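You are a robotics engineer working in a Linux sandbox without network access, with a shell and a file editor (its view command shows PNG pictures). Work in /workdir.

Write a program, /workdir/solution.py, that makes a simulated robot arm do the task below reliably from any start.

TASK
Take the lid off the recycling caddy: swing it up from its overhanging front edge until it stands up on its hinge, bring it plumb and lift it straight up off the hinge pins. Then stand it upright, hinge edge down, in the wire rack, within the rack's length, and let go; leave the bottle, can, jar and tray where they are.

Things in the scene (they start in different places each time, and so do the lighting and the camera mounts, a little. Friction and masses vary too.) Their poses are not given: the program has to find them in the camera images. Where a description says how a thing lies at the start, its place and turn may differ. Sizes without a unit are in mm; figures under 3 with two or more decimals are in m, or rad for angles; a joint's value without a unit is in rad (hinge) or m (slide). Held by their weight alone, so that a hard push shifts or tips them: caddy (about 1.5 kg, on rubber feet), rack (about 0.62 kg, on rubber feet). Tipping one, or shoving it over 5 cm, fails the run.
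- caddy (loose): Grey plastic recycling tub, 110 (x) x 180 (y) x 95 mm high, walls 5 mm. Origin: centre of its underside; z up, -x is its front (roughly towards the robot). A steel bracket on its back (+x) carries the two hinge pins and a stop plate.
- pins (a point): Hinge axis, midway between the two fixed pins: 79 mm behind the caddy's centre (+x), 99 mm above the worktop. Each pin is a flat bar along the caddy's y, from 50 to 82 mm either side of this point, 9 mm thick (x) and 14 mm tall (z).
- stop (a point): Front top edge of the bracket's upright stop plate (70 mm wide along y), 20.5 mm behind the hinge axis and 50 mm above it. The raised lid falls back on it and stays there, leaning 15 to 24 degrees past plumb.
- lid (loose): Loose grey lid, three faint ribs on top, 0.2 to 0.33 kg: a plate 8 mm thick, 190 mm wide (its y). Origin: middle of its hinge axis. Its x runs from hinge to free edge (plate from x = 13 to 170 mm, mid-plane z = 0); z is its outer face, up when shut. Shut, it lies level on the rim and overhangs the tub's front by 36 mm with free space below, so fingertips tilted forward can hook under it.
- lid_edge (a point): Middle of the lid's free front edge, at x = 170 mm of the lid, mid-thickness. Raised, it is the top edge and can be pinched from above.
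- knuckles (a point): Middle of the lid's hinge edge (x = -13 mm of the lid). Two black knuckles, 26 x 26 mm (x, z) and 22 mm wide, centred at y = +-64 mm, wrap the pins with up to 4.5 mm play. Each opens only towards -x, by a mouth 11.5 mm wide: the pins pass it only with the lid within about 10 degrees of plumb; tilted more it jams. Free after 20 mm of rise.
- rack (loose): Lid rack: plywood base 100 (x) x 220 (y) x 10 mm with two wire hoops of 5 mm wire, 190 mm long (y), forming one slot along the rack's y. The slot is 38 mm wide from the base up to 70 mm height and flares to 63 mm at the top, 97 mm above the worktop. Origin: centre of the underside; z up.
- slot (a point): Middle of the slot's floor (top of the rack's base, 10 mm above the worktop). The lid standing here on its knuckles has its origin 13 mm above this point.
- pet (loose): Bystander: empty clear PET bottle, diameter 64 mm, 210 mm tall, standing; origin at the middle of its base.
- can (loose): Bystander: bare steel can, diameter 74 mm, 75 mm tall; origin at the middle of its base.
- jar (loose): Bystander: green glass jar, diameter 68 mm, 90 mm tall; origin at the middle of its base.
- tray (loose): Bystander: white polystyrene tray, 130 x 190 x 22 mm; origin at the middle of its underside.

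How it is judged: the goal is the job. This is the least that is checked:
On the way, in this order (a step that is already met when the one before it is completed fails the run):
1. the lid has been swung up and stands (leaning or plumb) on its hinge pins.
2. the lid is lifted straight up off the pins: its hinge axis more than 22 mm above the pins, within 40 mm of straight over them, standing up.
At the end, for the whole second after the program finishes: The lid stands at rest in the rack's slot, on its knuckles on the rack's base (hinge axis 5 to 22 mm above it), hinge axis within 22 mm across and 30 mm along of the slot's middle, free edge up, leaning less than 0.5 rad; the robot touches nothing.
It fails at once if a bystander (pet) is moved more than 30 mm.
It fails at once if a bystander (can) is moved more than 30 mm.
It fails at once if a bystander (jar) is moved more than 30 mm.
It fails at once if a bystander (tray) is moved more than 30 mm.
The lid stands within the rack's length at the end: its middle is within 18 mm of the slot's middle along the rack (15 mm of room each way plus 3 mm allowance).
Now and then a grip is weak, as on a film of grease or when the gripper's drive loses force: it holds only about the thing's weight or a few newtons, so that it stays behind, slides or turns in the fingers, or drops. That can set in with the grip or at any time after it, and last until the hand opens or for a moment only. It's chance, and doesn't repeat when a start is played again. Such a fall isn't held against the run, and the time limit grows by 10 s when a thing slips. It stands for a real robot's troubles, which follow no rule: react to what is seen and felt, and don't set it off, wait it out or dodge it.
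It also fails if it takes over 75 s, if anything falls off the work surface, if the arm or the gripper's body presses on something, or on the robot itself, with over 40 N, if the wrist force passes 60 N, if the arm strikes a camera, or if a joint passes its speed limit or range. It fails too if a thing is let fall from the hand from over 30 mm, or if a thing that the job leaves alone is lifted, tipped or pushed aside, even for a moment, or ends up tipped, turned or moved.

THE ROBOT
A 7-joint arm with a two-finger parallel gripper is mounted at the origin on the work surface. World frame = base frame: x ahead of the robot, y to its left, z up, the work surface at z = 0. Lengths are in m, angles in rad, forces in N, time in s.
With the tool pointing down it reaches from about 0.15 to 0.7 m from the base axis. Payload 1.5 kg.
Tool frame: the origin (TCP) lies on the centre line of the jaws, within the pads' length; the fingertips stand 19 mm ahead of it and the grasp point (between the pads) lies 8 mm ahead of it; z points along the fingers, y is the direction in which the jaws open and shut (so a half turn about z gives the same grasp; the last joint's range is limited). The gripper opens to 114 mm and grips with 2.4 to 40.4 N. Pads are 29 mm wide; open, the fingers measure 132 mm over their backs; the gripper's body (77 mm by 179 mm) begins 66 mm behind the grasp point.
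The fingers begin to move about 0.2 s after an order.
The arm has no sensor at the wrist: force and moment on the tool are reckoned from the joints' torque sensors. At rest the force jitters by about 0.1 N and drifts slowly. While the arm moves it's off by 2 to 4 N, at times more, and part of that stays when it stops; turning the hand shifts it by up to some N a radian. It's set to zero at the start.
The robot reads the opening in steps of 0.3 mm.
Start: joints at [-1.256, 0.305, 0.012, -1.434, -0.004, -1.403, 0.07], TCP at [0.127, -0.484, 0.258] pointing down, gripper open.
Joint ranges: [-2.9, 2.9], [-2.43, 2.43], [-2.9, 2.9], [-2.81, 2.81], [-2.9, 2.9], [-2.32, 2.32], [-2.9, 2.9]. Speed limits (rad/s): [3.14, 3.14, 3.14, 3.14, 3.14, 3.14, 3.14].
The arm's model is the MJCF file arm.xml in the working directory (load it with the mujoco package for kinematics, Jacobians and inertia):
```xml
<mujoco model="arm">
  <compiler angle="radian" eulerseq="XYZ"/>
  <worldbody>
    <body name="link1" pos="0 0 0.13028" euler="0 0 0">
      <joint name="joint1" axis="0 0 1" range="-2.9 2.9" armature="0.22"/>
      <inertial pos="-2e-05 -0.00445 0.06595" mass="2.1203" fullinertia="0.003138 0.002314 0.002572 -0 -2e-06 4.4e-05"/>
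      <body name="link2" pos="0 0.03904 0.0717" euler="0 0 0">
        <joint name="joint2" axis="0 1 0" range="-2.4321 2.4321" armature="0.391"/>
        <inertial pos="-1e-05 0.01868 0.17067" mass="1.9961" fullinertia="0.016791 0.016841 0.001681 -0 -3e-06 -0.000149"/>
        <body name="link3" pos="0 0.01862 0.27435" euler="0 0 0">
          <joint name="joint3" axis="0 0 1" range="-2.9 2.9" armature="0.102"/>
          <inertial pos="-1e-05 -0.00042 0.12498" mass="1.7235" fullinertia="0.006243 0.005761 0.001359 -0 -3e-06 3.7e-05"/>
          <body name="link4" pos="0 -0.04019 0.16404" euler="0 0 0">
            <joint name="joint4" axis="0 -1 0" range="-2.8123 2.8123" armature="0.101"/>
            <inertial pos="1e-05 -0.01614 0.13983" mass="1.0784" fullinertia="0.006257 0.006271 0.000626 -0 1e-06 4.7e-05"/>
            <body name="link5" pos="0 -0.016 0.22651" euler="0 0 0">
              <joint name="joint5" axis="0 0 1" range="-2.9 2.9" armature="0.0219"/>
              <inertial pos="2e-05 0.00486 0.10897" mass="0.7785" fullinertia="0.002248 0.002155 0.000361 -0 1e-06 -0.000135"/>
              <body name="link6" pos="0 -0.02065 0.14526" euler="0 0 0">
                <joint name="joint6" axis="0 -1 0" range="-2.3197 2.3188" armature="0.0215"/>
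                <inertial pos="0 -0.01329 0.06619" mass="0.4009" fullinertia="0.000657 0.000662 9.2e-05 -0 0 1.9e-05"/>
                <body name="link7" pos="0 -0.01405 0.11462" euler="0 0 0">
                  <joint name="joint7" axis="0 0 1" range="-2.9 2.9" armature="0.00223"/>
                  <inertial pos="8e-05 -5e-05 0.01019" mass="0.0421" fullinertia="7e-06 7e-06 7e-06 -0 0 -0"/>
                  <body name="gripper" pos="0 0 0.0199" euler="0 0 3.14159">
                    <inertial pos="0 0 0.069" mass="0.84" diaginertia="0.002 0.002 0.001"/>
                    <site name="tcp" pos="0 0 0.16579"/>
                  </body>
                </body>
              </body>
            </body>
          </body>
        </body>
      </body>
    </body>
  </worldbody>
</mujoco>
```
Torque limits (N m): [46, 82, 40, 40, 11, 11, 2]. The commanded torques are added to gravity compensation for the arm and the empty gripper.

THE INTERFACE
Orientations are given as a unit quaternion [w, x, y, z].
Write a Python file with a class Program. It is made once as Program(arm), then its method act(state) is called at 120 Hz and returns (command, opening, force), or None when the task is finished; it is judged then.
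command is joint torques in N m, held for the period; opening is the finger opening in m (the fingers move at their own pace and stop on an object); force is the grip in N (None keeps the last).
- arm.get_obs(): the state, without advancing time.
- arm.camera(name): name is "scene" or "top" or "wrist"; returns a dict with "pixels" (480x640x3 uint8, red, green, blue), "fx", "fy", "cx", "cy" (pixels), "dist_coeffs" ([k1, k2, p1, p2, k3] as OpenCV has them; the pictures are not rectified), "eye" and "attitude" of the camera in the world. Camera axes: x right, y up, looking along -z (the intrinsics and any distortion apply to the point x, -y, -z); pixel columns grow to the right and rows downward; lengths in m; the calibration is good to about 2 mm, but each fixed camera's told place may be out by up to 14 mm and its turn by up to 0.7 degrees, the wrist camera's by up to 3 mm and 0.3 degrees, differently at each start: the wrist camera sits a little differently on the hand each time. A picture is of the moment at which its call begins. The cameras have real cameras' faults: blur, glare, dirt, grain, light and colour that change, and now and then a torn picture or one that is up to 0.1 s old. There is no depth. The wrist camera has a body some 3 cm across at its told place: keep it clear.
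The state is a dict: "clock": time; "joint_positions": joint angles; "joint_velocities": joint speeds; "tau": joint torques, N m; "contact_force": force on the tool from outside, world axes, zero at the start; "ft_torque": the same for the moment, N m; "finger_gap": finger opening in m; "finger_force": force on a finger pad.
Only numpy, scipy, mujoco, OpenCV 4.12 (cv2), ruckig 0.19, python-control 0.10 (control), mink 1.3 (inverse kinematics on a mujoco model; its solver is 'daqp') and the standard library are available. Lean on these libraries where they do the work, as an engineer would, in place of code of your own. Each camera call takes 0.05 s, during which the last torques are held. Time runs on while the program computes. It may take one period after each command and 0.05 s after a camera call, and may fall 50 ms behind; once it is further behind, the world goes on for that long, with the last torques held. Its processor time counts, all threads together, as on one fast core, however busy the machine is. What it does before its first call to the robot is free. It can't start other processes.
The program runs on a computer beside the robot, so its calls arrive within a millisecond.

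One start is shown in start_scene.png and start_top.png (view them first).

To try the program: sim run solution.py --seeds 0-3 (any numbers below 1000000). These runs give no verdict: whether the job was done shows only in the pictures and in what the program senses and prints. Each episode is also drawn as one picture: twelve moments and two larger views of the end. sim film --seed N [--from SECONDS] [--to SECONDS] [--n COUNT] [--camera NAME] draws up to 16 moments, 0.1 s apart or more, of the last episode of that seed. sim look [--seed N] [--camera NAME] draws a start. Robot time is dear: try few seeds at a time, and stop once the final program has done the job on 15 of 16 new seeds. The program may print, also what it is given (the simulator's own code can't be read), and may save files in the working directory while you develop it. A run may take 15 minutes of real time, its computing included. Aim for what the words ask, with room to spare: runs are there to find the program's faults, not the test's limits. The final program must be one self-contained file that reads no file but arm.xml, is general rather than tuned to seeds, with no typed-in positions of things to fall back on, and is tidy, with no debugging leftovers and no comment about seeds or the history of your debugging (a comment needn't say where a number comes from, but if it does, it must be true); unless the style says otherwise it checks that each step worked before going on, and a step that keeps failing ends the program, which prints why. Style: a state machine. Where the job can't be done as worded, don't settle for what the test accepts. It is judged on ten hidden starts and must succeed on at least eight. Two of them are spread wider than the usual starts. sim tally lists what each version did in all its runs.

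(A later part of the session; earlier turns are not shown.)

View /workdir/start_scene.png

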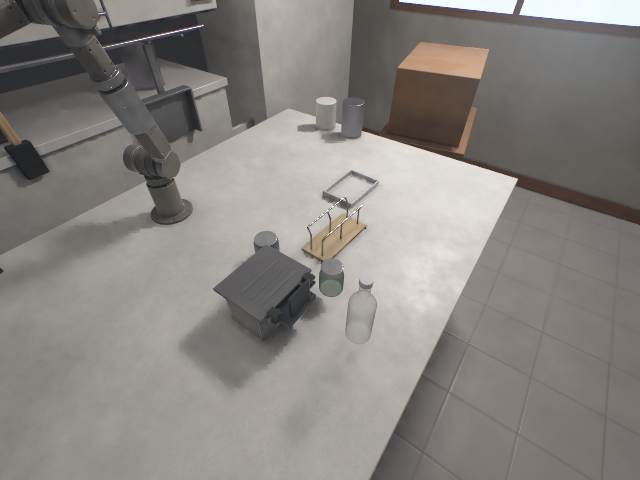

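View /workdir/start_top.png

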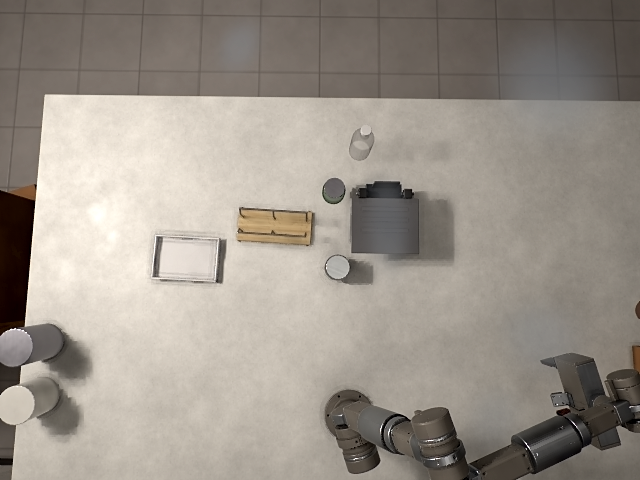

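```bash
cd /workdir; cat > solution.py <<'E'
"""Take the lid off the recycling caddy and stand it in the wire rack.

The fixed cameras find the caddy and the rack roughly and the wrist camera measures them.
The open jaws straddle the lid's front edge, swing it up onto its stop, draw it plumb and
pinch it. The lid is lifted off the pins, carried over and lowered until it meets the rack.

Program is a state machine. Each state is a generator that yields once per control period
and returns the next state. Units are m, rad, N and s.
"""
from collections import Counter, namedtuple
from enum import Enum, auto

import cv2
import mink
import mujoco
import numpy as np
from ruckig import InputParameter, Ruckig, Trajectory
from scipy.interpolate import CubicSpline
from scipy.optimize import least_squares
from scipy.spatial.transform import Rotation

cv2.setNumThreads(1)

# The things.
PIN_HEIGHT = 0.099
LID_BACK, LID_FRONT = 0.013, 0.170      # the plate's edges, from the hinge axis
LID_WIDTH, LID_THICK = 0.190, 0.008
LID_WEIGHT = 2.6                        # middle of its range
KNUCKLE = 0.013                         # from the hinge axis to the knuckles' feet
RACK_FLOOR, RACK_TOP = 0.010, 0.097

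# The robot.
PERIOD = 1 / 120
FINGERTIP = 0.019                       # ahead of the TCP
FULL_GAP = 0.114
SHOULDER = np.array([0.0, 0.0, 0.202])
WRIST_TO_TCP = 0.300
EASY_REACH = 0.785                      # shoulder to wrist, with the elbow still well bent

# The plan.
VIEW_HEIGHT = 0.285                     # TCP height for looking and for empty travel
VIEW_SHIFT = 0.036                      # TCP offset that frames a thing clear of the fingers
HOOK_TILT, HOOK_GAP, HOOK_DEPTH, HOOK_CLEARANCE = np.radians(35), 0.085, 0.030, 0.010
SWING_ANGLE, SWING_TILT, SWING_GAP = np.radians(96), np.radians(8), 0.030
CAGE_BACK = 0.028                       # open jaws this far behind the pins span the leaning lid
GRIP_DEPTH, GRIP_FORCE = 0.048, 35.0
LIFT = 0.034
CARRY_HEIGHT = RACK_TOP + KNUCKLE + 0.030       # of the lid's hinge axis
JAM_FORCE, TOUCH_FORCE, BUMP_FORCE = 9.0, 6.0, 15.0
MAX_TRIES = 4


class Failure(Exception):
    """The job cannot go on; the message says why."""


# ---------------------------------------------------------------------------- geometry

def rotation(axis, angle):
    return Rotation.from_euler(axis, angle).as_matrix()


class Place(namedtuple("Place", "x y yaw")):
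    """An upright frame on the worktop."""

    def point(self, ahead=0.0, left=0.0, z=0.0):
        c, s = np.cos(self.yaw), np.sin(self.yaw)
        return np.array([self.x + c * ahead - s * left, self.y + s * ahead + c * left, z])

    def moved(self, ahead=0.0, left=0.0):
        return Place(*self.point(ahead, left)[:2], self.yaw)


class Pose(namedtuple("Pose", "x y z yaw tilt roll spin")):
    """A hand pose whose numbers can be interpolated.

    With all angles zero the hand points down with its camera on the far side. Tilt swings
    the fingers ahead along the heading yaw, roll swings them to its left, and spin turns
    the hand about its own axis.
    """

    @property
    def position(self):
        return np.array(self[:3])

    @property
    def axes(self):
        lean = Rotation.from_euler("ZYX", [self.yaw, -self.tilt, self.roll + np.pi])
        return lean.as_matrix() @ rotation("z", self.spin)

    @property
    def stretch(self):
        return np.linalg.norm(self.position - WRIST_TO_TCP * self.axes[:, 2] - SHOULDER)

    def shifted(self, offset):
        return Pose(*(self.position + offset), *self[3:])

    def towards(self, other, share):
        return Pose(*(np.array(self) + share * (np.array(other) - np.array(self))))


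def within_reach(pose_at_tilt, most):
    """The least tilted of a family of poses that the arm reaches with ease."""
    for tilt in np.linspace(0.0, most, 11):
        pose = pose_at_tilt(tilt)
        if pose.stretch <= EASY_REACH:
            break
    return pose


def view_pose(place, spin):
    """Pose from which the wrist camera looks down on a place."""
    def tilted(tilt):
        point = place.point(-0.15 * np.tan(tilt), VIEW_SHIFT * np.sign(spin), VIEW_HEIGHT)
        return Pose(*point, place.yaw, tilt, 0.0, spin)
    return within_reach(tilted, 0.3)


def swing_pose(hinge, spin, share):
    """Pose and jaw gap, part way through the swing, with the lid's edge on the lower pad."""
    angle = share * SWING_ANGLE
    tilt = HOOK_TILT + share * (SWING_TILT - HOOK_TILT)
    gap = np.interp(share, [0.1, 0.8], [HOOK_GAP, SWING_GAP])
    edge = (LID_FRONT * np.array([-np.cos(angle), np.sin(angle)])
            - LID_THICK / 2 * np.array([np.sin(angle), np.cos(angle)]))
    ahead, up = (edge + gap / 2 * np.array([np.cos(tilt), np.sin(tilt)])
                 + (HOOK_DEPTH - FINGERTIP) * np.array([np.sin(tilt), -np.cos(tilt)]))
    return Pose(*hinge.point(ahead, 0.0, PIN_HEIGHT + up), hinge.yaw, tilt, 0.0, spin), gap


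class Grasp(namedtuple("Grasp", "spin roll")):
    """How the hand sits on the lid's free edge. Roll, in the lid's plane, buys reach."""

    def pose(self, place, height, tilt=0.0):
        """Hand pose that holds the lid's hinge axis at a height over a place."""
        arm = LID_FRONT - GRIP_DEPTH + FINGERTIP * np.cos(self.roll)
        point = place.point(-arm * np.sin(tilt), 0.0, height + arm * np.cos(tilt))
        return Pose(*point, place.yaw, tilt, self.roll, self.spin)

    def carry_pose(self, place, height):
        return within_reach(lambda tilt: self.pose(place, height, tilt), 0.2)

    def cage_pose(self, hinge):
        """Pose at which the open jaws stand either side of the lid, leaning or plumb."""
        return self.pose(hinge, PIN_HEIGHT)._replace(tilt=SWING_TILT).shifted(
            hinge.point(CAGE_BACK) - hinge.point())


def choose_grasp(hinge, slot):
    """The least rolled grasp that reaches pins and rack, spun to spare the last joint."""
    def cost(roll):
        grasp = Grasp(0.0, roll)
        stretch = max(grasp.pose(hinge, PIN_HEIGHT + LIFT).stretch,
                      grasp.pose(slot, CARRY_HEIGHT, 0.1).stretch)
        return max(stretch, EASY_REACH) + 0.005 * abs(roll)
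    roll = min(np.radians(np.arange(-20, 21, 2)), key=cost)
    return Grasp(-np.copysign(np.pi / 2, np.arctan2(hinge.y, hinge.x) - hinge.yaw), roll)


# ---------------------------------------------------------------------------- vision

class View:
    """A picture and the camera that took it."""

    def __init__(self, shot):
        self.log_rgb = np.log(shot["pixels"].astype(np.float32) + 12.0)
        self.focal = np.array([shot["fx"], shot["fy"]])
        self.centre = np.array([shot["cx"], shot["cy"]])
        self.distortion = np.asarray(shot["dist_coeffs"], float)
        self.eye = np.asarray(shot["eye"], float)
        self.axes = Rotation.from_quat(np.roll(shot["attitude"], -1)).as_matrix() * [1, -1, -1]

    def sample(self, colour, points):
        """A mix of the log colour channels at a 2-D array of world points."""
        local = (points - self.eye) @ self.axes
        depth = np.maximum(local[..., 2], 1e-3)
        x, y = np.clip(local[..., 0] / depth, -2, 2), np.clip(local[..., 1] / depth, -2, 2)
        k1, k2, p1, p2, k3 = self.distortion
        r2 = x * x + y * y
        radial = 1 + r2 * (k1 + r2 * (k2 + r2 * k3))
        u = (x * radial + 2 * p1 * x * y + p2 * (r2 + 2 * x * x)) * self.focal[0] + self.centre[0]
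        v = (y * radial + 2 * p2 * x * y + p1 * (r2 + 2 * y * y)) * self.focal[1] + self.centre[1]
        image = cv2.GaussianBlur(self.log_rgb @ np.float32(colour), (0, 0), 0.8)
        return cv2.remap(image, np.float32(u), np.float32(v), cv2.INTER_LINEAR,
                         borderMode=cv2.BORDER_REPLICATE)


# A level rectangle that stands out by a contrast in a mix of the log colour channels.
# Beyond a "plain back" edge lies worktop; beyond the lid's lies the black bracket.
Plate = namedtuple("Plate", "name half height colour contrast plain_back")
DARKNESS = (-1 / 3, -1 / 3, -1 / 3)
SHUT_LID = Plate("lid", ((LID_FRONT - LID_BACK) / 2, LID_WIDTH / 2),
                 PIN_HEIGHT + LID_THICK / 2, DARKNESS, 0.10, False)
RACK_BASE = Plate("rack", (0.050, 0.110), RACK_FLOOR, (0.6, 0.4, -1.0), 0.10, True)


def search_plate(view, plate, middle, span, cell):
    """Best match of a plate's outline within a span of a point: (score up to 1, place)."""
    n = int((span + 2 * max(plate.half)) / cell)
    axis = np.arange(-n, n + 1) * cell
    x, y = np.meshgrid(axis + middle[0], axis + middle[1], indexing="ij")
    plan = view.sample(plate.colour, np.stack([x, y, np.full_like(x, plate.height)], -1))
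    radius = np.hypot(x, y)
    allowed = np.uint8((np.hypot(x - middle[0], y - middle[1]) < span)
                       & (radius > 0.25) & (radius < 0.80) & (x > 0.2))
    a, b = (round(half / cell) for half in plate.half)
    best = (-np.inf, None)
    for yaw in np.radians(np.arange(-35, 36, 2.5)):
        turn = cv2.getRotationMatrix2D((n, n), -np.degrees(yaw), 1)
        image = cv2.warpAffine(plan, turn, plan.shape, borderMode=cv2.BORDER_REPLICATE)
        step_x, step_y = (np.tanh((np.roll(image, -1, k) - np.roll(image, 1, k)) / plate.contrast)
                          for k in (0, 1))
        step_x, step_y = cv2.blur(step_x, (2 * b - 1, 1)), cv2.blur(step_y, (1, 2 * a - 1))
        back = -np.roll(step_x, -a, 0)
        sides = np.stack([np.roll(step_x, a, 0), back if plate.plain_back else np.abs(back),
                          np.roll(step_y, b, 1), -np.roll(step_y, -b, 1)])
        stands_out = cv2.blur(image, (2 * b - 3, 2 * a - 3)) - cv2.blur(image, (4 * b, 4 * a))
        score = ((2 * sides.mean(0) + sides.min(0)) / 3 * np.clip(stands_out / plate.contrast, 0, 1)
                 * cv2.warpAffine(allowed, turn, plan.shape, flags=cv2.INTER_NEAREST))
        i, j = np.unravel_index(score.argmax(), score.shape)
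        if score[i, j] > best[0]:
            best = (float(score[i, j]), Place(*middle[:2], yaw).moved(axis[i], axis[j]))
    return best


def fit_plate(view, plate, place):
    """Fit a plate's outline to the picture's edges: (share of it that fits, place)."""
    pieces, per_piece, step = 10, 8, 0.0004
    for window in (0.008, 0.004):
        across = np.arange(-window, window + step / 2, step)
        rows, offsets = [], []
        for k, sign in ((0, -1), (0, 1), (1, -1), (1, 1)):
            along = np.linspace(-0.92, 0.92, pieces * per_piece) * plate.half[1 - k]
            local = np.zeros((len(along), len(across), 3))
            local[..., k], local[..., 1 - k] = sign * (plate.half[k] + across), along[:, None]
            points = local @ rotation("z", place.yaw).T + place.point(z=plate.height)
            profiles = view.sample(plate.colour, points).reshape(pieces, per_piece, -1).mean(1)
            fall = -np.gradient(profiles, axis=1)
            if (k, sign) == (0, 1) and not plate.plain_back:
                fall = np.abs(fall)
            offsets += list(across[fall.argmax(1)])
            for t in along.reshape(pieces, -1).mean(1):
                rows.append([sign, 0, -sign * t, plate.half[0]] if k == 0 else
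                            [0, sign, sign * t, plate.half[1]])
        rows, offsets = np.array(rows), np.array(offsets)
        # The unknowns: shift ahead, shift left, turn, and a small change of scale.
        fit = least_squares(lambda p: np.r_[rows @ p - offsets, 0.05 * p[3]], np.zeros(4),
                            loss="cauchy", f_scale=0.0007, x_scale=[1, 1, 10, 10])
        place = place.moved(*fit.x[:2])._replace(yaw=place.yaw + fit.x[2])
    return float(np.mean(np.abs(fit.fun[:-1]) < 0.0015)), place


# ---------------------------------------------------------------------------- arm control

class Kinematics:
    """Inverse kinematics and dynamics from the arm's model."""

    def __init__(self):
        self.model = mujoco.MjModel.from_xml_path("arm.xml")
        self.model.opt.gravity[:] = 0.0         # the robot compensates gravity itself
        self.model.jnt_range[:] += [0.08, -0.08]
        self.model.jnt_range[3, 1] = -0.15      # keeps the elbow from passing straight
        self.data = mujoco.MjData(self.model)
        self.config = mink.Configuration(self.model)
        self.hand = mink.FrameTask("tcp", "site", 1.0, 0.4, lm_damping=0.5)
        self.elbow = mink.PostureTask(self.model, [0, 0, 0.01, 0, 0.003, 0, 0])
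        self.elbow.set_target(np.zeros(7))
        self.limits = [mink.ConfigurationLimit(self.model)]

    def solve(self, pose, seed):
        """Joint angles near a seed that put the hand at a pose."""
        self.config.update(seed)
        self.hand.set_target(mink.SE3.from_rotation_and_translation(
            mink.SO3.from_matrix(pose.axes), pose.position))
        for _ in range(40):
            step = mink.solve_ik(self.config, [self.hand, self.elbow], 1.0, "daqp",
                                 damping=1e-5, limits=self.limits)
            self.config.integrate_inplace(step, 1.0)
            if np.abs(step).max() < 2e-4:
                break
        error = self.hand.compute_error(self.config)
        if np.linalg.norm(error[:3]) > 0.003 or np.linalg.norm(error[3:]) > 0.02:
            raise Failure(f"the arm cannot reach {pose.position.round(3)}")
        return self.config.q.copy()

    def hand_frame(self, q):
        self.data.qpos[:] = q
        mujoco.mj_kinematics(self.model, self.data)
        return self.data.site_xpos[0].copy(), self.data.site_xmat[0].reshape(3, 3).copy()

    def torque(self, q, velocity, acceleration, load):
        """Torque that drives a motion and carries a weight at the TCP."""
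        self.data.qpos[:], self.data.qvel[:] = q, velocity
        mujoco.mj_forward(self.model, self.data)
        inertial, jacobian = np.zeros(7), np.zeros((3, 7))
        mujoco.mj_mulM(self.model, self.data, inertial, acceleration)
        mujoco.mj_jacSite(self.model, self.data, jacobian, None, 0)
        return inertial + self.data.qfrc_bias + load * jacobian[2]


class Robot:
    """Joint servo, gripper and cameras. Methods that take time are generators."""

    STIFFNESS = np.array([700, 1400, 400, 500, 80, 80, 10.0])
    DAMPING = np.array([26, 45, 12, 13, 2.4, 2.4, 0.22])
    DRY_FRICTION = np.array([0.9, 3.6, 0.9, 1.3, 0.3, 0.28, 0.06])
    VISCOUS_FRICTION = np.array([1.0, 1.8, 1.0, 1.5, 0.7, 0.7, 0.16])
    MAX_TORQUE = np.array([46, 82, 40, 40, 11, 11, 2.0])
    MAX_SPEED = np.array([1.1, 1.1, 1.1, 1.3, 1.6, 1.6, 2.0])

    def __init__(self, arm):
        self.arm = arm
        self.kinematics = Kinematics()
        self.sensed = self.pose = self.q = None
        self.velocity, self.acceleration, self.integral = np.zeros((3, 7))
        self.force = np.zeros(3)                # the contact force, smoothed
        self.opening, self.grip = FULL_GAP, GRIP_FORCE
        self.load = 0.0
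        self.yielding = False                   # no integral action: contacts can guide the hand
        self.parked = False

    @property
    def clock(self):
        return self.sensed["clock"]

    @property
    def gap(self):
        return self.sensed["finger_gap"]

    def hand_frame(self):
        return self.kinematics.hand_frame(self.sensed["joint_positions"])

    def sense(self, state):
        self.sensed = state
        self.force += 0.12 * (state["contact_force"] - self.force)
        if self.q is None:
            self.q = np.array(state["joint_positions"])
            position, axes = self.hand_frame()
            self.pose = Pose(*position, np.arctan2(axes[1, 0], axes[0, 0]), 0.0, 0.0, 0.0)

    def command(self):
        torque = self.kinematics.torque(self.q, self.velocity, self.acceleration, self.load)
        if not self.parked:
            spring = self.STIFFNESS * (self.q - self.sensed["joint_positions"])
            if self.yielding:
                self.integral *= 0.95
            else:
                self.integral = np.clip(self.integral + 4.0 * PERIOD * spring,
                                        -1.2 * self.DRY_FRICTION, 1.2 * self.DRY_FRICTION)
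            torque += (spring + self.integral
                       + self.DAMPING * (self.velocity - self.sensed["joint_velocities"])
                       + self.DRY_FRICTION * np.tanh(self.velocity / 0.008)
                       + self.VISCOUS_FRICTION * self.velocity)
        return np.clip(torque, -self.MAX_TORQUE, self.MAX_TORQUE), self.opening, self.grip

    def wait(self, duration):
        end = self.clock + duration
        while self.clock < end:
            yield

    def look(self, camera, interpret):
        """Take a picture and interpret it, while friction alone holds the arm still."""
        self.parked = True
        yield from self.wait(0.12)
        result = interpret(View(self.arm.camera(camera)))
        yield
        self.parked = False
        return result

    def set_gap(self, opening):
        """Move the fingers and wait until they arrive or stop on something."""
        self.opening = opening
        yield from self.wait(0.3)
        last = np.inf
        while abs(self.gap - last) > 0.0005:
            last = self.gap
            yield from self.wait(0.1)

    def move(self, goal, speed=0.45, stop=None):
        start = self.pose
        return (yield from self.follow(lambda share: start.towards(goal, share), speed, stop))

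    def follow(self, path, speed, stop=None, on_the_way=None):
        """Move along path(0..1). Return False if stop() or a bump cut the move short."""
        probe = np.array([path(share) for share in np.linspace(0, 1, 9)])
        length = np.linalg.norm(np.diff(probe[:, :3], axis=0), axis=1).sum()
        turn = np.abs(np.diff(probe[:, 3:], axis=0)).sum(0).max()
        shares = np.linspace(0, 1, 4 + int(length / 0.03 + turn / 0.25))
        knots = [self.q]
        for share in shares[1:]:
            knots.append(self.kinematics.solve(path(share), knots[-1]))
            yield
        spline = CubicSpline(shares, knots)

        slope = np.abs(spline(np.linspace(0, 1, 50), 1)).max(0)
        rate = min(speed / max(length, 1e-4), (self.MAX_SPEED / np.maximum(slope, 1e-4)).min(), 4)
        order, timing = InputParameter(1), Trajectory(1)
        order.current_position, order.target_position = [0.0], [1.0]
        order.max_velocity, order.max_acceleration = [rate], [2.5 * rate]
        order.max_jerk = [12 * rate]
        Ruckig(1).calculate(order, timing)

        start, calm, arrived = self.clock, self.force.copy(), True
        while self.clock - start < timing.duration:
            (share,), (pace,), (push,) = timing.at_time(self.clock - start)
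            self.pose, self.q = path(share), spline(share)
            self.velocity = spline(share, 1) * pace
            self.acceleration = spline(share, 1) * push + spline(share, 2) * pace ** 2
            if on_the_way:
                on_the_way(share)
            yield
            if (stop and stop()) or np.linalg.norm(self.force - calm) > BUMP_FORCE:
                arrived = False
                break
        else:
            self.pose, self.q = path(1.0), knots[-1]
        self.velocity, self.acceleration = np.zeros((2, 7))
        return arrived

    def travel(self, goal, speed=0.45):
        """A move that should meet nothing."""
        if not (yield from self.move(goal, speed)):
            raise Failure(f"the hand bumped into something at {self.pose.position.round(3)}")


# ---------------------------------------------------------------------------- the job

class State(Enum):
    FIND_RACK = auto()
    FIND_LID = auto()
    SWING = auto()
    GRIP = auto()
    LIFT = auto()
    CARRY = auto()
    LOWER = auto()
    RELEASE = auto()
    DONE = auto()


class Program:
    def __init__(self, arm):
        self.robot = Robot(arm)
        self.handlers = {state: getattr(self, state.name.lower())
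                         for state in State if state is not State.DONE}
        self.tries = Counter()
        self.hinge = self.slot = self.grasp = None
        self.state = self.step = None
        self.enter(State.FIND_RACK)

    def act(self, sensed):
        self.robot.sense(sensed)
        try:
            while self.state is not State.DONE:
                try:
                    next(self.step)
                    return self.robot.command()
                except StopIteration as finished:
                    self.enter(finished.value)
        except Failure as failure:
            print(f"Stopped in {self.state.name}: {failure}")
        return None

    def enter(self, state):
        self.state = state
        self.tries[state] += 1
        if self.tries[state] > MAX_TRIES:
            raise Failure(f"this step did not work in {MAX_TRIES} tries")
        if state is not State.DONE:
            self.step = self.handlers[state]()

    # ---- finding things

    def measure(self, plate, guess, spin):
        """Look down on a plate near a guessed place; its place, or None if it is not there."""
        def interpret(view):
            score, place = search_plate(view, plate, guess, 0.12, 0.0025)
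            support, place = fit_plate(view, plate, place)
            print('  measure', plate.name, round(score, 2), support, np.round(place, 4))
            return place if score > 0.35 and support > 0.6 else None

        for _ in range(3):
            yield from self.robot.travel(view_pose(guess, spin))
            yield from self.robot.wait(0.15)
            place = yield from self.robot.look("wrist", interpret)
            if place is not None:
                if np.hypot(place.x - guess.x, place.y - guess.y) < 0.035:
                    return place
                guess = place
        return None

    def spot(self, plate):
        """Rough place of a plate; each try uses the next camera that shows it."""
        cameras = ["top", "scene", "wrist"]
        for camera in np.roll(cameras, 1 - self.tries[self.state]):
            if camera == "wrist":
                yield from self.robot.travel(Pose(0.38, 0.0, 0.45, 0.0, 0.2, 0.0, 0.0))
            score, place = yield from self.robot.look(
                str(camera), lambda view: search_plate(view, plate, (0.45, 0.0), 0.5, 0.005))
            print('  spot', plate.name, camera, round(score, 2), np.round(place, 3))
            if score > 0.3:
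                return place
        raise Failure(f"no camera shows the {plate.name}")

    def find_rack(self):
        guess = yield from self.spot(RACK_BASE)
        self.rack_spin = -np.copysign(np.pi / 2, guess.y)
        self.slot = yield from self.measure(RACK_BASE, guess, self.rack_spin)
        return State.FIND_RACK if self.slot is None else State.FIND_LID

    def find_lid(self):
        """Measure the shut lid twice, half a turn apart, which cancels the camera's offset."""
        place = yield from self.spot(SHUT_LID)
        spin = np.copysign(np.pi / 2, place.y)
        first = yield from self.measure(SHUT_LID, place, spin)
        second = first and (yield from self.measure(SHUT_LID, first, -spin))
        if second is None:
            return State.FIND_LID
        middle = Place(*np.mean([first, second], 0))
        self.hinge = middle.moved((LID_FRONT + LID_BACK) / 2)
        bias = (np.array(first) - middle) * [1, 1, 0] * np.sign(spin * self.rack_spin)
        self.slot = Place(*(np.array(self.slot) - bias))
        self.grasp = choose_grasp(self.hinge, self.slot)
        print(self.hinge, self.slot, self.grasp, bias)
        return State.SWING

    # ---- handling the lid

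    def holding(self):
        return abs(self.robot.gap - LID_THICK) < 0.004

    def swing(self):
        robot, spin = self.robot, self.grasp.spin
        hooked, robot.opening = swing_pose(self.hinge, spin, 0.0)
        below = hooked.shifted(-HOOK_CLEARANCE * np.sign(-spin) * hooked.axes[:, 1])
        yield from robot.travel(below.shifted(-0.09 * below.axes[:, 2]))
        yield from robot.travel(below, 0.12)
        yield from robot.travel(hooked, 0.05)

        def narrow(share):
            robot.opening = swing_pose(self.hinge, spin, share)[1]
        if not (yield from robot.follow(lambda share: swing_pose(self.hinge, spin, share)[0],
                                        0.12, on_the_way=narrow)):
            raise Failure("the lid would not swing up")
        yield from robot.set_gap(FULL_GAP)
        yield from robot.travel(self.grasp.cage_pose(self.hinge), 0.1)
        yield from robot.look("wrist", lambda view: None)
        return State.GRIP

    def grip(self):
        robot = self.robot
        yield from robot.travel(self.grasp.pose(self.hinge, PIN_HEIGHT), 0.06)
        yield from robot.wait(0.2)
        yield from robot.set_gap(0.0)
        if not self.holding():
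            raise Failure("no lid")
        yield from robot.look("wrist", lambda view: None)
        return State.LIFT

    def lift(self):
        robot = self.robot
        robot.yielding = True
        robot.load = LID_WEIGHT
        calm = robot.force[2]
        free = yield from robot.move(self.grasp.pose(self.hinge, PIN_HEIGHT + LIFT), 0.03,
                                     lambda: calm - robot.force[2] > JAM_FORCE)
        robot.yielding = False
        if not free:
            raise Failure("jam")
        yield from robot.look("wrist", lambda view: None)
        return State.CARRY

    def carry(self):
        robot = self.robot
        yield from robot.travel(self.grasp.carry_pose(self.hinge.moved(-0.03), CARRY_HEIGHT), 0.15)
        yield from robot.travel(self.grasp.carry_pose(self.slot, CARRY_HEIGHT), 0.3)
        yield from robot.look("wrist", lambda view: None)
        return State.LOWER

    def lower(self):
        robot = self.robot
        seated = RACK_FLOOR + KNUCKLE
        yield from robot.travel(self.grasp.pose(self.slot, seated + 0.015), 0.12)
        yield from robot.wait(0.1)
        calm = robot.force[2]
        arrived = yield from robot.move(self.grasp.pose(self.slot, seated - 0.012), 0.02,
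                                        lambda: robot.force[2] - calm > TOUCH_FORCE)
        print(arrived, robot.hand_frame()[0][2] - self.grasp.pose(self.slot, seated).z)
        yield from robot.look("wrist", lambda view: None)
        return State.RELEASE

    def release(self):
        robot = self.robot
        robot.load = 0.0
        yield from robot.set_gap(FULL_GAP)
        yield from robot.travel(view_pose(self.slot, self.grasp.spin), 0.2)
        yield from robot.look("wrist", lambda view: None)
        return State.DONE
E
cat > dev/kin.py <<'E'
import sys;sys.path.insert(0,'.')
from solution import *
import time
np.set_printoptions(precision=2,suppress=True,linewidth=170)
rng=np.random.default_rng(0);K=Kinematics()
def run(h,sl):
    g=choose_grasp(h,sl);q=np.array([-1.256, 0.305, 0.012, -1.434, -0.004, -1.403, 0.07]);Q=[];cur=Pose(.127,-.484,.258,-1.314,0,0,0)
    def go(path,n=14):
        nonlocal q,cur
        for s in np.linspace(0,1,n)[1:]:
            q=K.solve(path(s),q);Q.append(q)
        cur=path(1)
    def mv(p):
        a=cur;go(lambda s:a.towards(p,s))
    lid=h.moved(-.0915);sp=np.copysign(np.pi/2,lid.y)
    mv(view_pose(sl,-np.copysign(np.pi/2,sl.y)));mv(view_pose(lid,sp));mv(view_pose(lid,-sp))
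    hk=swing_pose(h,g.spin,0)[0];mv(hk.shifted(-.09*hk.axes[:,2]));mv(hk);qh=q;go(lambda s:swing_pose(h,g.spin,s)[0]);mv(g.cage_pose(h));mv(g.pose(h,.099));mv(g.pose(h,.099+LIFT))
    mv(g.carry_pose(h.moved(-.03),CARRY_HEIGHT));mv(g.carry_pose(sl,CARRY_HEIGHT));mv(g.pose(sl,.023));mv(view_pose(sl,g.spin))
    Q=np.array(Q);return g,qh,np.abs(Q).max(0),np.abs(np.diff(Q,axis=0)).max()
for i in range(60):
    s=rng.choice([-1,1]);h=Place(rng.uniform(.44,.70),s*rng.uniform(.05,.36),rng.uniform(-.35,.35));sl=Place(rng.uniform(.36,.67),-s*rng.uniform(.03,.36),rng.uniform(-.35,.35))
    t=time.time()
    try:g,qh,mx,dq=run(h,sl);print(np.array(h),np.array(sl),np.array(g),qh,mx,'%.2f %.2fs'%(dq,time.time()-t))
    except Failure as e:print(np.array(h),np.array(sl),e)
E
python dev/kin.py
cat > dev/coarse2.py <<'E'
import sys;sys.path.insert(0,'.')
from solution import *
import time
cams=dict(top={'fx': 493.37, 'fy': 493.37, 'cx': 316.42, 'cy': 217.2, 'dist_coeffs': [0]*5, 'eye': [0.34605868, 0.10631698, 1.47429821], 'attitude': [-0.70332159, -0.05667333,  0.0483445 ,  0.70695805]},
    scene={'fx': 329.5, 'fy': 329.5, 'cx': 319.5, 'cy': 239.5, 'dist_coeffs': [-0.0091,  0.0116,0,0,0], 'eye': [ 0.94586147, -0.40847285,  0.72497039], 'attitude': [0.86802667, 0.37214389, 0.13156055, 0.30121496]})
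np.set_printoptions(precision=3,suppress=True)
for s in range(48):
    o=[]
    for pl in SHUT_LID,RACK_BASE:
      for c in cams:
        v=View(dict(cams[c],pixels=cv2.imread(f'dev/looks/{c}_{s}.png')[...,::-1]))
        t=time.time();r=search_plate(v,pl,(.45,0),.5,.005)
        o.append('%.2f %-22s'%(r[0],np.array(r[1])))
    print(s,*o,'%.2f'%(time.time()-t))
E
python dev/coarse2.py
```

```text
[ 0.51  0.06 -0.34] [ 0.61 -0.33  0.07] [-1.57  0.  ] [ 0.68  0.08 -0.01 -2.43 -1.12 -0.57  0.4 ] [1.17 0.83 0.01 2.43 1.12 1.78 2.27] 0.25 0.15s
[0.63 0.22 0.3 ] [ 0.61 -0.03  0.25] [-1.57  0.  ] [ 0.52  0.27 -0.09 -2.16 -0.44 -0.12 -1.02] [1.15 0.75 0.09 2.19 0.44 1.71 1.87] 0.25 0.14s
[0.63 0.1  0.25] [ 0.53 -0.13 -0.05] [1.57 0.  ] [ 0.16  0.2   0.03 -2.18  0.24 -0.16  1.27] [1.17 0.65 0.03 2.2  0.24 1.64 1.68] 0.25 0.14s
[ 0.45 -0.09  0.12] [ 0.56  0.23 -0.08] [1.57 0.  ] [-0.58 -0.12 -0.02 -2.47  0.93 -0.49  0.08] [1.14 0.61 0.04 2.47 0.93 1.64 2.15] 0.28 0.15s
[ 0.7  -0.26  0.11] [ 0.57  0.16 -0.26] [ 1.57 -0.35] [-0.62  0.47  0.04 -1.72  0.7  -0.57  0.36] [1.15 1.05 0.19 1.74 0.7  1.83 2.31] 0.32 0.15s
[ 0.63  0.21 -0.13] [ 0.51 -0.32  0.3 ] [-1.57  0.  ] [ 0.73  0.35 -0.04 -2.07 -1.01 -0.5   0.11] [1.18 0.73 0.04 2.07 1.01 1.7  2.42] 0.25 0.15s
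[0.59 0.15 0.07] [ 0.46 -0.16  0.27] [-1.57  0.  ] [ 0.48  0.16 -0.03 -2.34 -1.28 -0.22  0.02] [1.18 0.57 0.03 2.34 1.28 1.58 2.17] 0.48 0.15s
[ 0.5  -0.24 -0.29] [ 0.62  0.29 -0.18] [1.57 0.  ] [-0.55  0.04  0.01 -2.33  0.7  -0.22  0.67] [1.13 0.82 0.02 2.35 0.7  1.78 2.3 ] 0.32 0.15s
[ 0.46  0.15 -0.24] [ 0.5  -0.29 -0.19] [-1.57  0.  ] [ 1.02  0.08 -0.01 -2.43 -1.01 -0.7   0.51] [1.21 0.54 0.01 2.43 1.01 1.58 2.41] 0.25 0.15s
[ 0.45  0.18 -0.21] [ 0.39 -0.22 -0.14] [-1.57  0.  ] [ 1.05  0.1  -0.01 -2.41 -1.01 -0.7   0.5 ] [1.24 0.28 0.01 2.41 1.01 1.45 2.41] 0.25 0.15s
[ 0.49  0.34 -0.09] [ 0.39 -0.24  0.3 ] [-1.57  0.  ] [ 1.17  0.35 -0.03 -2.06 -0.92 -0.73  0.36] [1.28 0.55 0.03 2.06 0.92 1.56 2.49] 0.25 0.15s
[ 0.55  0.35 -0.  ] [ 0.49 -0.23  0.35] [-1.57  0.  ] [ 1.01  0.37 -0.04 -2.03 -0.97 -0.6   0.19] [1.18 0.7  0.04 2.03 0.97 1.67 2.35] 0.25 0.15s
[ 0.56  0.28 -0.  ] [ 0.52 -0.29 -0.06] [-1.57  0.  ] [ 0.9   0.29 -0.03 -2.16 -1.06 -0.52  0.2 ] [1.18 0.62 0.03 2.16 1.06 1.62 2.23] 0.25 0.14s
[0.63 0.27 0.3 ] [ 0.4  -0.27  0.3 ] [-1.57  0.  ] [ 0.64  0.31 -0.12 -2.12 -0.72 -0.16 -0.65] [1.2  0.82 0.12 2.14 0.72 1.77 2.45] 0.27 0.15s
[0.44 0.32 0.34] [ 0.66 -0.08  0.33] [-1.57  0.  ] [ 0.98  0.06 -0.01 -2.46 -1.28 -0.36  0.23] [1.15 0.8  0.02 2.46 1.28 1.78 2.05] 0.34 0.15s
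[ 0.67  0.3  -0.01] [ 0.43 -0.29  0.3 ] [-1.57  0.35] [ 0.78  0.47 -0.06 -1.87 -0.87 -0.5  -0.1 ] [1.19 1.05 0.06 1.88 0.87 1.84 2.55] 0.39 0.16s
[0.58 0.19 0.3 ] [ 0.37 -0.27  0.08] [-1.57  0.  ] [ 0.53  0.16 -0.12 -2.31 -0.59 -0.07 -0.89] [1.2  0.57 0.12 2.33 0.59 1.58 2.27] 0.30 0.15s
[ 0.45 -0.27 -0.34] [0.59 0.2  0.3 ] [1.57 0.  ] [-0.72 -0.01 -0.   -2.38  0.84 -0.29  0.43] [1.14 0.65 0.03 2.38 0.84 1.65 1.83] 0.33 0.15s
[ 0.66 -0.07 -0.11] [0.49 0.35 0.04] [-1.57  0.  ] [ 0.04  0.25 -0.06 -2.16 -0.3  -0.12 -1.19] [1.14 0.73 0.06 2.19 0.3  1.69 1.69] 0.25 0.15s
[ 0.51 -0.12  0.27] [ 0.43  0.07 -0.15] [1.57 0.  ] [-0.7   0.12  0.01 -2.23  0.92 -0.63 -0.12] [1.17 0.37 0.01 2.23 0.92 1.47 2.18] 0.25 0.15s
[0.58 0.3  0.04] [ 0.45 -0.17  0.22] [-1.57  0.  ] [ 0.87  0.33 -0.04 -2.1  -1.04 -0.48  0.11] [1.18 0.71 0.04 2.11 1.04 1.68 2.18] 0.25 0.15s
[ 0.6   0.35 -0.09] [ 0.53 -0.23  0.24] [-1.57  0.03] [ 0.97  0.47 -0.05 -1.87 -0.88 -0.66  0.13] [1.17 0.84 0.05 1.87 0.88 1.77 2.36] 0.25 0.15s
[ 0.55  0.33 -0.32] [ 0.62 -0.17  0.23] [-1.57  0.  ] [ 1.1   0.5  -0.04 -1.81 -0.79 -0.88  0.35] [1.2  0.71 0.04 1.81 0.79 1.71 2.64] 0.25 0.14s
[ 0.44 -0.16 -0.29] [0.56 0.12 0.14] [1.57 0.  ] [-0.29 -0.18  0.02 -2.61 -0.12 -0.11  1.71] [1.15 0.54 0.02 2.61 0.12 1.56 1.76] 0.26 0.15s
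[ 0.47  0.32 -0.31] [ 0.48 -0.17 -0.01] [-1.57  0.  ] [ 1.22  0.41 -0.03 -1.96 -0.8  -0.9   0.48] [1.33 0.48 0.03 1.96 0.8  1.52 2.7 ] 0.25 0.14s
[ 0.69  0.29 -0.13] [ 0.44 -0.31  0.27] the arm cannot reach [0.72 0.29 0.26]
[ 0.53 -0.36 -0.13] [0.42 0.32 0.22] [1.57 0.  ] [-0.92  0.3   0.03 -1.99  0.84 -0.55  0.15] [1.16 0.66 0.03 2.   0.84 1.64 2.13] 0.25 0.15s
[0.61 0.35 0.3 ] [ 0.59 -0.31 -0.18] [-1.57  0.21] [ 0.79  0.36 -0.08 -2.06 -0.91 -0.26 -0.32] [1.17 0.85 0.08 2.08 0.91 1.83 1.93] 0.29 0.15s
[ 0.61  0.27 -0.23] [ 0.48 -0.33  0.04] [-1.57  0.  ] [ 0.89  0.44 -0.04 -1.91 -0.89 -0.69  0.2 ] [1.19 0.76 0.04 1.91 0.89 1.72 2.41] 0.25 0.15s
[ 0.59 -0.11  0.02] [0.52 0.06 0.34] [1.57 0.  ] [-0.33  0.14  0.03 -2.21  0.73 -0.27  0.59] [1.16 0.55 0.03 2.23 0.73 1.56 1.81] 0.27 0.15s
[ 0.44 -0.29  0.33] [ 0.54  0.14 -0.22] [1.57 0.  ] [-1.15  0.34  0.02 -1.93  0.76 -0.95 -0.37] [1.26 0.49 0.02 1.93 0.76 1.56 2.61] 0.25 0.15s
[0.61 0.11 0.05] [ 0.55 -0.35 -0.3 ] [-1.57  0.  ] [ 0.38  0.19 -0.06 -2.31 -1.2  -0.15 -0.15] [1.18 0.72 0.06 2.31 1.2  1.72 1.84] 0.55 0.15s
[ 0.63  0.1  -0.08] [ 0.38 -0.27 -0.29] [-1.57  0.  ] [ 0.44  0.24 -0.05 -2.23 -1.16 -0.28 -0.02] [1.2  0.66 0.05 2.24 1.16 1.64 1.97] 0.37 0.14s
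[ 0.54 -0.32 -0.02] [0.64 0.28 0.29] [1.57 0.  ] [-0.89  0.3   0.03 -1.98  0.85 -0.59  0.07] [1.13 0.85 0.03 1.98 0.85 1.75 2.16] 0.32 0.14s
[ 0.46 -0.07  0.26] [ 0.56  0.19 -0.24] [1.57 0.  ] [-0.64 -0.04 -0.   -2.4   0.95 -0.59 -0.09] [1.15 0.57 0.02 2.4  0.95 1.61 2.25] 0.26 0.15s
[ 0.62 -0.15  0.15] [0.5 0.2 0.2] [1.57 0.  ] [-0.52  0.26  0.03 -2.05  0.84 -0.46  0.24] [1.15 0.64 0.03 2.06 0.84 1.62 2.02] 0.25 0.14s
[ 0.59 -0.11  0.22] [ 0.51  0.36 -0.22] [1.57 0.  ] [-0.5   0.21  0.03 -2.12  0.88 -0.48  0.15] [1.14 0.69 0.03 2.12 0.88 1.7  2.49] 0.25 0.14s
[ 0.69 -0.3  -0.01] [0.61 0.23 0.11] the arm cannot reach [ 0.72 -0.3   0.26]
[ 0.46 -0.31 -0.08] [0.46 0.36 0.2 ] [1.57 0.  ] [-1.02  0.17  0.02 -2.17  0.91 -0.61 -0.07] [1.15 0.55 0.02 2.17 0.91 1.59 2.17] 0.25 0.15s
[0.57 0.18 0.26] [ 0.39 -0.26  0.2 ] [-1.57  0.  ] [ 0.49  0.12 -0.09 -2.38 -1.13 -0.07 -0.33] [1.2  0.54 0.09 2.38 1.13 1.56 2.36] 0.67 0.15s
[ 0.52  0.3  -0.19] [ 0.47 -0.17  0.03] [-1.57  0.  ] [ 1.07  0.36 -0.03 -2.05 -0.91 -0.74  0.36] [1.19 0.56 0.03 2.05 0.91 1.57 2.49] 0.25 0.14s
[ 0.47  0.18 -0.35] [ 0.59 -0.31 -0.25] [-1.57  0.  ] [ 1.05  0.2  -0.02 -2.28 -0.92 -0.78  0.53] [1.21 0.79 0.02 2.28 0.92 1.77 2.54] 0.25 0.14s
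[ 0.65 -0.35  0.24] [0.49 0.35 0.33] the arm cannot reach [ 0.68 -0.35  0.26]
[0.57 0.28 0.29] [ 0.51 -0.32  0.14] [-1.57  0.  ] [ 0.69  0.22 -0.05 -2.26 -1.18 -0.2  -0.11] [1.18 0.65 0.05 2.27 1.18 1.63 2.26] 0.46 0.14s
[ 0.64  0.23 -0.28] [ 0.48 -0.05 -0.02] [-1.57  0.  ] [ 0.8   0.44 -0.04 -1.91 -0.9  -0.66  0.17] [1.17 0.79 0.04 1.91 0.9  1.74 2.38] 0.25 0.15s
[ 0.55 -0.18  0.06] [0.4  0.34 0.13] [1.57 0.  ] [-0.63  0.16  0.02 -2.18  0.9  -0.46  0.15] [1.16 0.5  0.02 2.18 0.9  1.53 2.26] 0.25 0.15s
[ 0.67 -0.23 -0.32] [0.58 0.22 0.23] [ 1.57 -0.35] [-0.23  0.34 -0.03 -2.02 -0.16 -0.17  1.78] [1.14 0.97 0.03 2.06 0.35 1.86 1.98] 0.25 0.15s
[0.58 0.3  0.35] [ 0.47 -0.09 -0.08] [-1.57  0.  ] [ 0.71  0.25 -0.09 -2.23 -1.05 -0.16 -0.28] [1.17 0.7  0.09 2.23 1.05 1.67 1.85] 0.45 0.15s
[ 0.55  0.23 -0.26] [ 0.59 -0.12 -0.22] [-1.57  0.  ] [ 0.94  0.33 -0.03 -2.09 -0.95 -0.7   0.34] [1.16 0.58 0.03 2.09 0.95 1.59 2.44] 0.25 0.13s
[ 0.66  0.22 -0.01] [ 0.64 -0.06  0.14] [-1.57  0.1 ] [ 0.65  0.37 -0.06 -2.03 -0.98 -0.38 -0.1 ] [1.15 0.84 0.06 2.04 0.98 1.76 2.06] 0.25 0.14s
[ 0.49 -0.26 -0.1 ] [ 0.46  0.34 -0.21] [1.57 0.  ] [-0.84  0.11  0.01 -2.24  0.93 -0.49  0.07] [1.15 0.55 0.01 2.24 0.93 1.6  2.51] 0.25 0.15s
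[ 0.57 -0.06 -0.24] [0.63 0.29 0.04] [-1.57  0.  ] [ 0.08  0.08 -0.02 -2.43 -1.37 -0.17  0.05] [1.13 0.84 0.03 2.43 1.37 1.8  1.87] 0.61 0.15s
[0.59 0.05 0.15] [ 0.58 -0.24  0.08] [1.57 0.  ] [ 0.15  0.1   0.   -2.33  0.01 -0.1   1.56] [1.17 0.66 0.   2.34 0.02 1.64 1.64] 0.26 0.14s
[ 0.46 -0.13  0.05] [0.48 0.36 0.3 ] [1.57 0.  ] [-0.63 -0.07 -0.01 -2.43  0.94 -0.47  0.09] [1.14 0.59 0.03 2.43 0.94 1.62 2.02] 0.28 0.15s
[ 0.59 -0.27 -0.25] [0.46 0.27 0.28] [1.57 0.  ] [-0.52  0.23  0.04 -2.11  0.54 -0.23  0.85] [1.15 0.69 0.04 2.14 0.54 1.66 1.94] 0.25 0.14s
[ 0.53 -0.12  0.23] [ 0.54  0.19 -0.17] [1.57 0.  ] [-0.63  0.13  0.01 -2.22  0.93 -0.56 -0.02] [1.15 0.52 0.01 2.22 0.93 1.58 2.18] 0.25 0.14s
[ 0.44 -0.23 -0.22] [ 0.66  0.07 -0.03] [1.57 0.  ] [-0.73 -0.04 -0.01 -2.4   0.91 -0.37  0.25] [1.14 0.77 0.03 2.41 0.91 1.76 1.89] 0.31 0.15s
[ 0.54 -0.12  0.17] [ 0.56  0.27 -0.29] [1.57 0.  ] [-0.57  0.12  0.02 -2.22  0.93 -0.49  0.08] [1.14 0.68 0.02 2.22 0.93 1.69 2.4 ] 0.25 0.14s
[ 0.58 -0.18 -0.32] [ 0.42  0.34 -0.24] [-1.57  0.  ] [-0.08  0.15 -0.14 -2.33 -0.67 -0.07 -0.8 ] [1.16 0.56 0.14 2.35 0.67 1.57 1.72] 0.36 0.15s
[ 0.66 -0.3  -0.08] [0.5  0.3  0.13] [ 1.57 -0.35] [-0.64  0.41  0.05 -1.82  0.67 -0.45  0.5 ] [1.15 0.96 0.05 1.85 0.67 1.77 2.23] 0.29 0.15s
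0 0.58 [ 0.501  0.152 -0.262] 0.57 [ 0.614 -0.017 -0.349] 0.90 [ 0.547 -0.192  0.087] 0.90 [ 0.554 -0.213  0.131] 0.08
1 0.86 [ 0.548 -0.155  0.175] 0.58 [ 0.439  0.106 -0.087] 0.93 [0.385 0.24  0.   ]    0.67 [ 0.398  0.187 -0.044] 0.08
2 0.83 [ 0.563  0.231 -0.218] 0.57 [ 0.534  0.216 -0.262] 0.95 [ 0.513 -0.132 -0.218] 0.94 [ 0.515 -0.149 -0.175] 0.08
3 0.55 [ 0.475 -0.215  0.   ] 0.46 [ 0.511 -0.137  0.044] 0.93 [ 0.577  0.201 -0.175] 0.89 [ 0.539  0.215 -0.131] 0.08
4 0.87 [ 0.502  0.129 -0.131] 0.75 [ 0.519  0.085 -0.262] 0.96 [ 0.565 -0.269 -0.175] 0.91 [ 0.593 -0.291 -0.131] 0.08
5 0.88 [ 0.428 -0.264 -0.044] 0.94 [ 0.412 -0.294 -0.044] 0.83 [ 0.514  0.304 -0.175] 0.66 [ 0.488  0.247 -0.131] 0.08
6 0.93 [ 0.498  0.317 -0.087] 0.62 [ 0.496  0.253 -0.044] 0.96 [ 0.629 -0.196 -0.087] 0.92 [ 0.65  -0.224 -0.044] 0.08
7 0.82 [ 0.514 -0.246 -0.087] 0.72 [ 0.534 -0.243 -0.131] 0.94 [0.386 0.294 0.131]    0.85 [0.373 0.28  0.218]    0.08
8 0.59 [0.479 0.304 0.087]    0.64 [0.494 0.24  0.087]    0.83 [ 0.425 -0.053 -0.087] 0.73 [ 0.447 -0.095 -0.087] 0.08
9 0.59 [ 0.449 -0.187  0.131] 0.73 [ 0.445 -0.233  0.131] 0.88 [0.583 0.091 0.218]    0.81 [0.585 0.04  0.218]    0.08
10 0.66 [ 0.477  0.168 -0.218] 0.57 [ 0.53   0.036 -0.611] 0.94 [ 0.606 -0.122  0.087] 0.79 [ 0.577 -0.156  0.218] 0.08
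11 0.82 [ 0.389  0.29  -0.175] 0.91 [ 0.425 -0.26  -0.175] 0.10 [0.595 0.083 0.218]    0.71 [ 0.386 -0.248 -0.175] 0.08
12 0.60 [ 0.425 -0.173 -0.175] 0.68 [ 0.441 -0.28  -0.087] 0.94 [ 0.589  0.3   -0.175] 0.84 [ 0.581  0.251 -0.175] 0.08
13 0.89 [ 0.48  -0.259 -0.175] 0.73 [ 0.483 -0.275 -0.175] 0.91 [ 0.487  0.12  -0.218] 0.78 [ 0.499  0.085 -0.262] 0.08
14 0.51 [ 0.411 -0.069  0.087] 0.52 [ 0.451 -0.147  0.175] 0.89 [0.624 0.263 0.044]    0.90 [0.573 0.213 0.131]    0.08
15 0.78 [ 0.447  0.182 -0.262] 0.78 [ 0.498 -0.31  -0.087] 0.94 [ 0.455 -0.282 -0.087] 0.92 [ 0.457 -0.306 -0.044] 0.08
16 0.51 [ 0.476 -0.253 -0.175] 0.71 [ 0.48  -0.334  0.044] 0.97 [0.523 0.221 0.175]    0.87 [0.524 0.196 0.218]    0.08
17 0.83 [ 0.553  0.202 -0.087] 0.55 [ 0.496 -0.202 -0.044] 0.90 [ 0.437 -0.166  0.044] 0.87 [ 0.45  -0.171  0.087] 0.08
18 0.86 [ 0.47  -0.202 -0.175] 0.65 [ 0.547 -0.24  -0.305] 0.86 [0.56  0.135 0.   ]    0.82 [0.545 0.125 0.   ]    0.08
19 0.45 [ 0.605 -0.107 -0.044] 0.70 [ 0.55  -0.18  -0.175] 0.93 [0.48 0.33 0.  ]       0.77 [0.495 0.255 0.   ]    0.08
20 0.70 [ 0.545 -0.14   0.   ] 0.67 [ 0.541 -0.183  0.087] 0.76 [0.425 0.276 0.218]    0.85 [0.392 0.202 0.305]    0.08
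21 0.61 [ 0.438  0.178 -0.131] 0.55 [ 0.499  0.14  -0.131] 0.96 [ 0.428 -0.098 -0.175] 0.80 [ 0.447 -0.145 -0.087] 0.08
22 0.82 [ 0.585 -0.114  0.044] 0.61 [ 0.581 -0.124  0.044] 0.87 [0.542 0.224 0.131]    0.73 [0.545 0.21  0.175]    0.08
23 0.61 [ 0.572  0.205 -0.262] 0.72 [ 0.583  0.166 -0.262] 0.87 [ 0.439 -0.034 -0.175] 0.78 [ 0.445 -0.06  -0.175] 0.08
24 0.85 [ 0.411 -0.278 -0.087] 0.79 [ 0.415 -0.288 -0.087] 0.94 [ 0.411  0.124 -0.175] 0.91 [ 0.411  0.098 -0.175] 0.08
25 0.54 [ 0.546  0.067 -0.087] 0.54 [ 0.455 -0.225  0.087] 0.82 [ 0.436 -0.18   0.175] 0.91 [ 0.407 -0.195  0.087] 0.08
26 0.87 [0.54 0.27 0.  ]       0.63 [0.529 0.243 0.087]    0.91 [ 0.455 -0.143 -0.175] 0.90 [ 0.469 -0.159 -0.131] 0.08
27 0.69 [ 0.517 -0.212 -0.087] 0.82 [ 0.52  -0.231 -0.131] 0.76 [ 0.419  0.302 -0.131] 0.89 [ 0.422  0.274 -0.175] 0.08
28 0.67 [ 0.45   0.138 -0.218] 0.64 [ 0.485  0.085 -0.175] 0.90 [ 0.555 -0.195  0.175] 0.94 [ 0.603 -0.227  0.218] 0.08
29 0.56 [ 0.466  0.292 -0.175] 0.63 [ 0.503 -0.334 -0.175] 0.89 [ 0.465 -0.346 -0.044] 0.89 [ 0.462 -0.322 -0.087] 0.08
30 0.66 [0.366 0.322 0.044]    0.63 [0.414 0.243 0.087]    0.94 [ 0.603 -0.052 -0.175] 0.92 [ 0.624 -0.094 -0.131] 0.08
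31 0.58 [ 0.541 -0.148 -0.131] 0.61 [ 0.585 -0.175  0.   ] 0.93 [ 0.534  0.132 -0.175] 0.90 [ 0.559  0.097 -0.131] 0.08
32 0.91 [ 0.579 -0.137 -0.087] 0.61 [ 0.527 -0.152  0.044] 0.96 [0.486 0.164 0.087]    0.93 [0.447 0.141 0.131]    0.08
33 0.57 [ 0.523 -0.155 -0.218] 0.52 [ 0.635 -0.238 -0.044] 0.85 [0.604 0.262 0.044]    0.86 [0.57  0.23  0.044]    0.08
34 0.74 [0.466 0.331 0.044]    0.60 [0.431 0.269 0.087]    0.91 [ 0.531 -0.229  0.175] 0.95 [ 0.554 -0.272  0.262] 0.08
35 0.91 [ 0.454 -0.317  0.218] 0.56 [ 0.617 -0.346  0.131] 0.85 [0.421 0.279 0.175]    0.88 [0.441 0.223 0.218]    0.08
36 0.77 [ 0.575  0.18  -0.131] 0.65 [ 0.604  0.101 -0.131] 0.93 [ 0.45  -0.232  0.131] 0.93 [ 0.477 -0.295  0.175] 0.08
37 0.78 [ 0.422 -0.251  0.131] 0.63 [ 0.444 -0.26  -0.044] 0.82 [ 0.568  0.208 -0.175] 0.75 [ 0.596  0.173 -0.218] 0.08
38 0.73 [0.583 0.166 0.044]    0.61 [0.568 0.165 0.044]    0.92 [ 0.56  -0.255  0.   ] 0.84 [ 0.57  -0.245  0.   ] 0.08
39 0.53 [ 0.493 -0.079 -0.087] 0.67 [ 0.519 -0.128 -0.044] 0.72 [ 0.603  0.253 -0.087] 0.68 [ 0.612  0.196 -0.131] 0.08
40 0.86 [ 0.465 -0.231 -0.175] 0.92 [ 0.45  -0.23  -0.218] 0.93 [ 0.438  0.147 -0.087] 0.73 [ 0.441  0.136 -0.044] 0.08
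41 0.52 [0.484 0.161 0.131]    0.66 [0.479 0.125 0.131]    0.79 [ 0.609 -0.098  0.044] 0.92 [ 0.606 -0.117  0.087] 0.08
42 0.63 [0.503 0.145 0.087]    0.52 [0.467 0.097 0.087]    0.88 [ 0.467 -0.194  0.087] 0.84 [ 0.455 -0.233  0.175] 0.08
43 0.51 [0.494 0.185 0.087]    0.61 [ 0.535 -0.233 -0.131] 0.92 [ 0.476 -0.198 -0.175] 0.85 [ 0.496 -0.223 -0.131] 0.08
44 0.54 [0.344 0.218 0.305]    0.54 [ 0.529 -0.273 -0.175] 0.97 [ 0.489 -0.252 -0.044] 0.94 [ 0.49  -0.268 -0.131] 0.08
45 0.52 [0.507 0.298 0.044]    0.64 [0.497 0.253 0.131]    0.72 [ 0.412 -0.172  0.044] 0.81 [ 0.404 -0.197  0.044] 0.08
46 0.75 [0.535 0.224 0.044]    0.68 [ 0.515 -0.31   0.   ] 0.90 [ 0.512 -0.279  0.131] 0.85 [ 0.475 -0.304  0.131] 0.08
47 0.62 [ 0.481  0.147 -0.175] 0.64 [ 0.551  0.157 -0.218] 0.80 [ 0.644 -0.093  0.175] 0.93 [ 0.648 -0.117  0.175] 0.08
```

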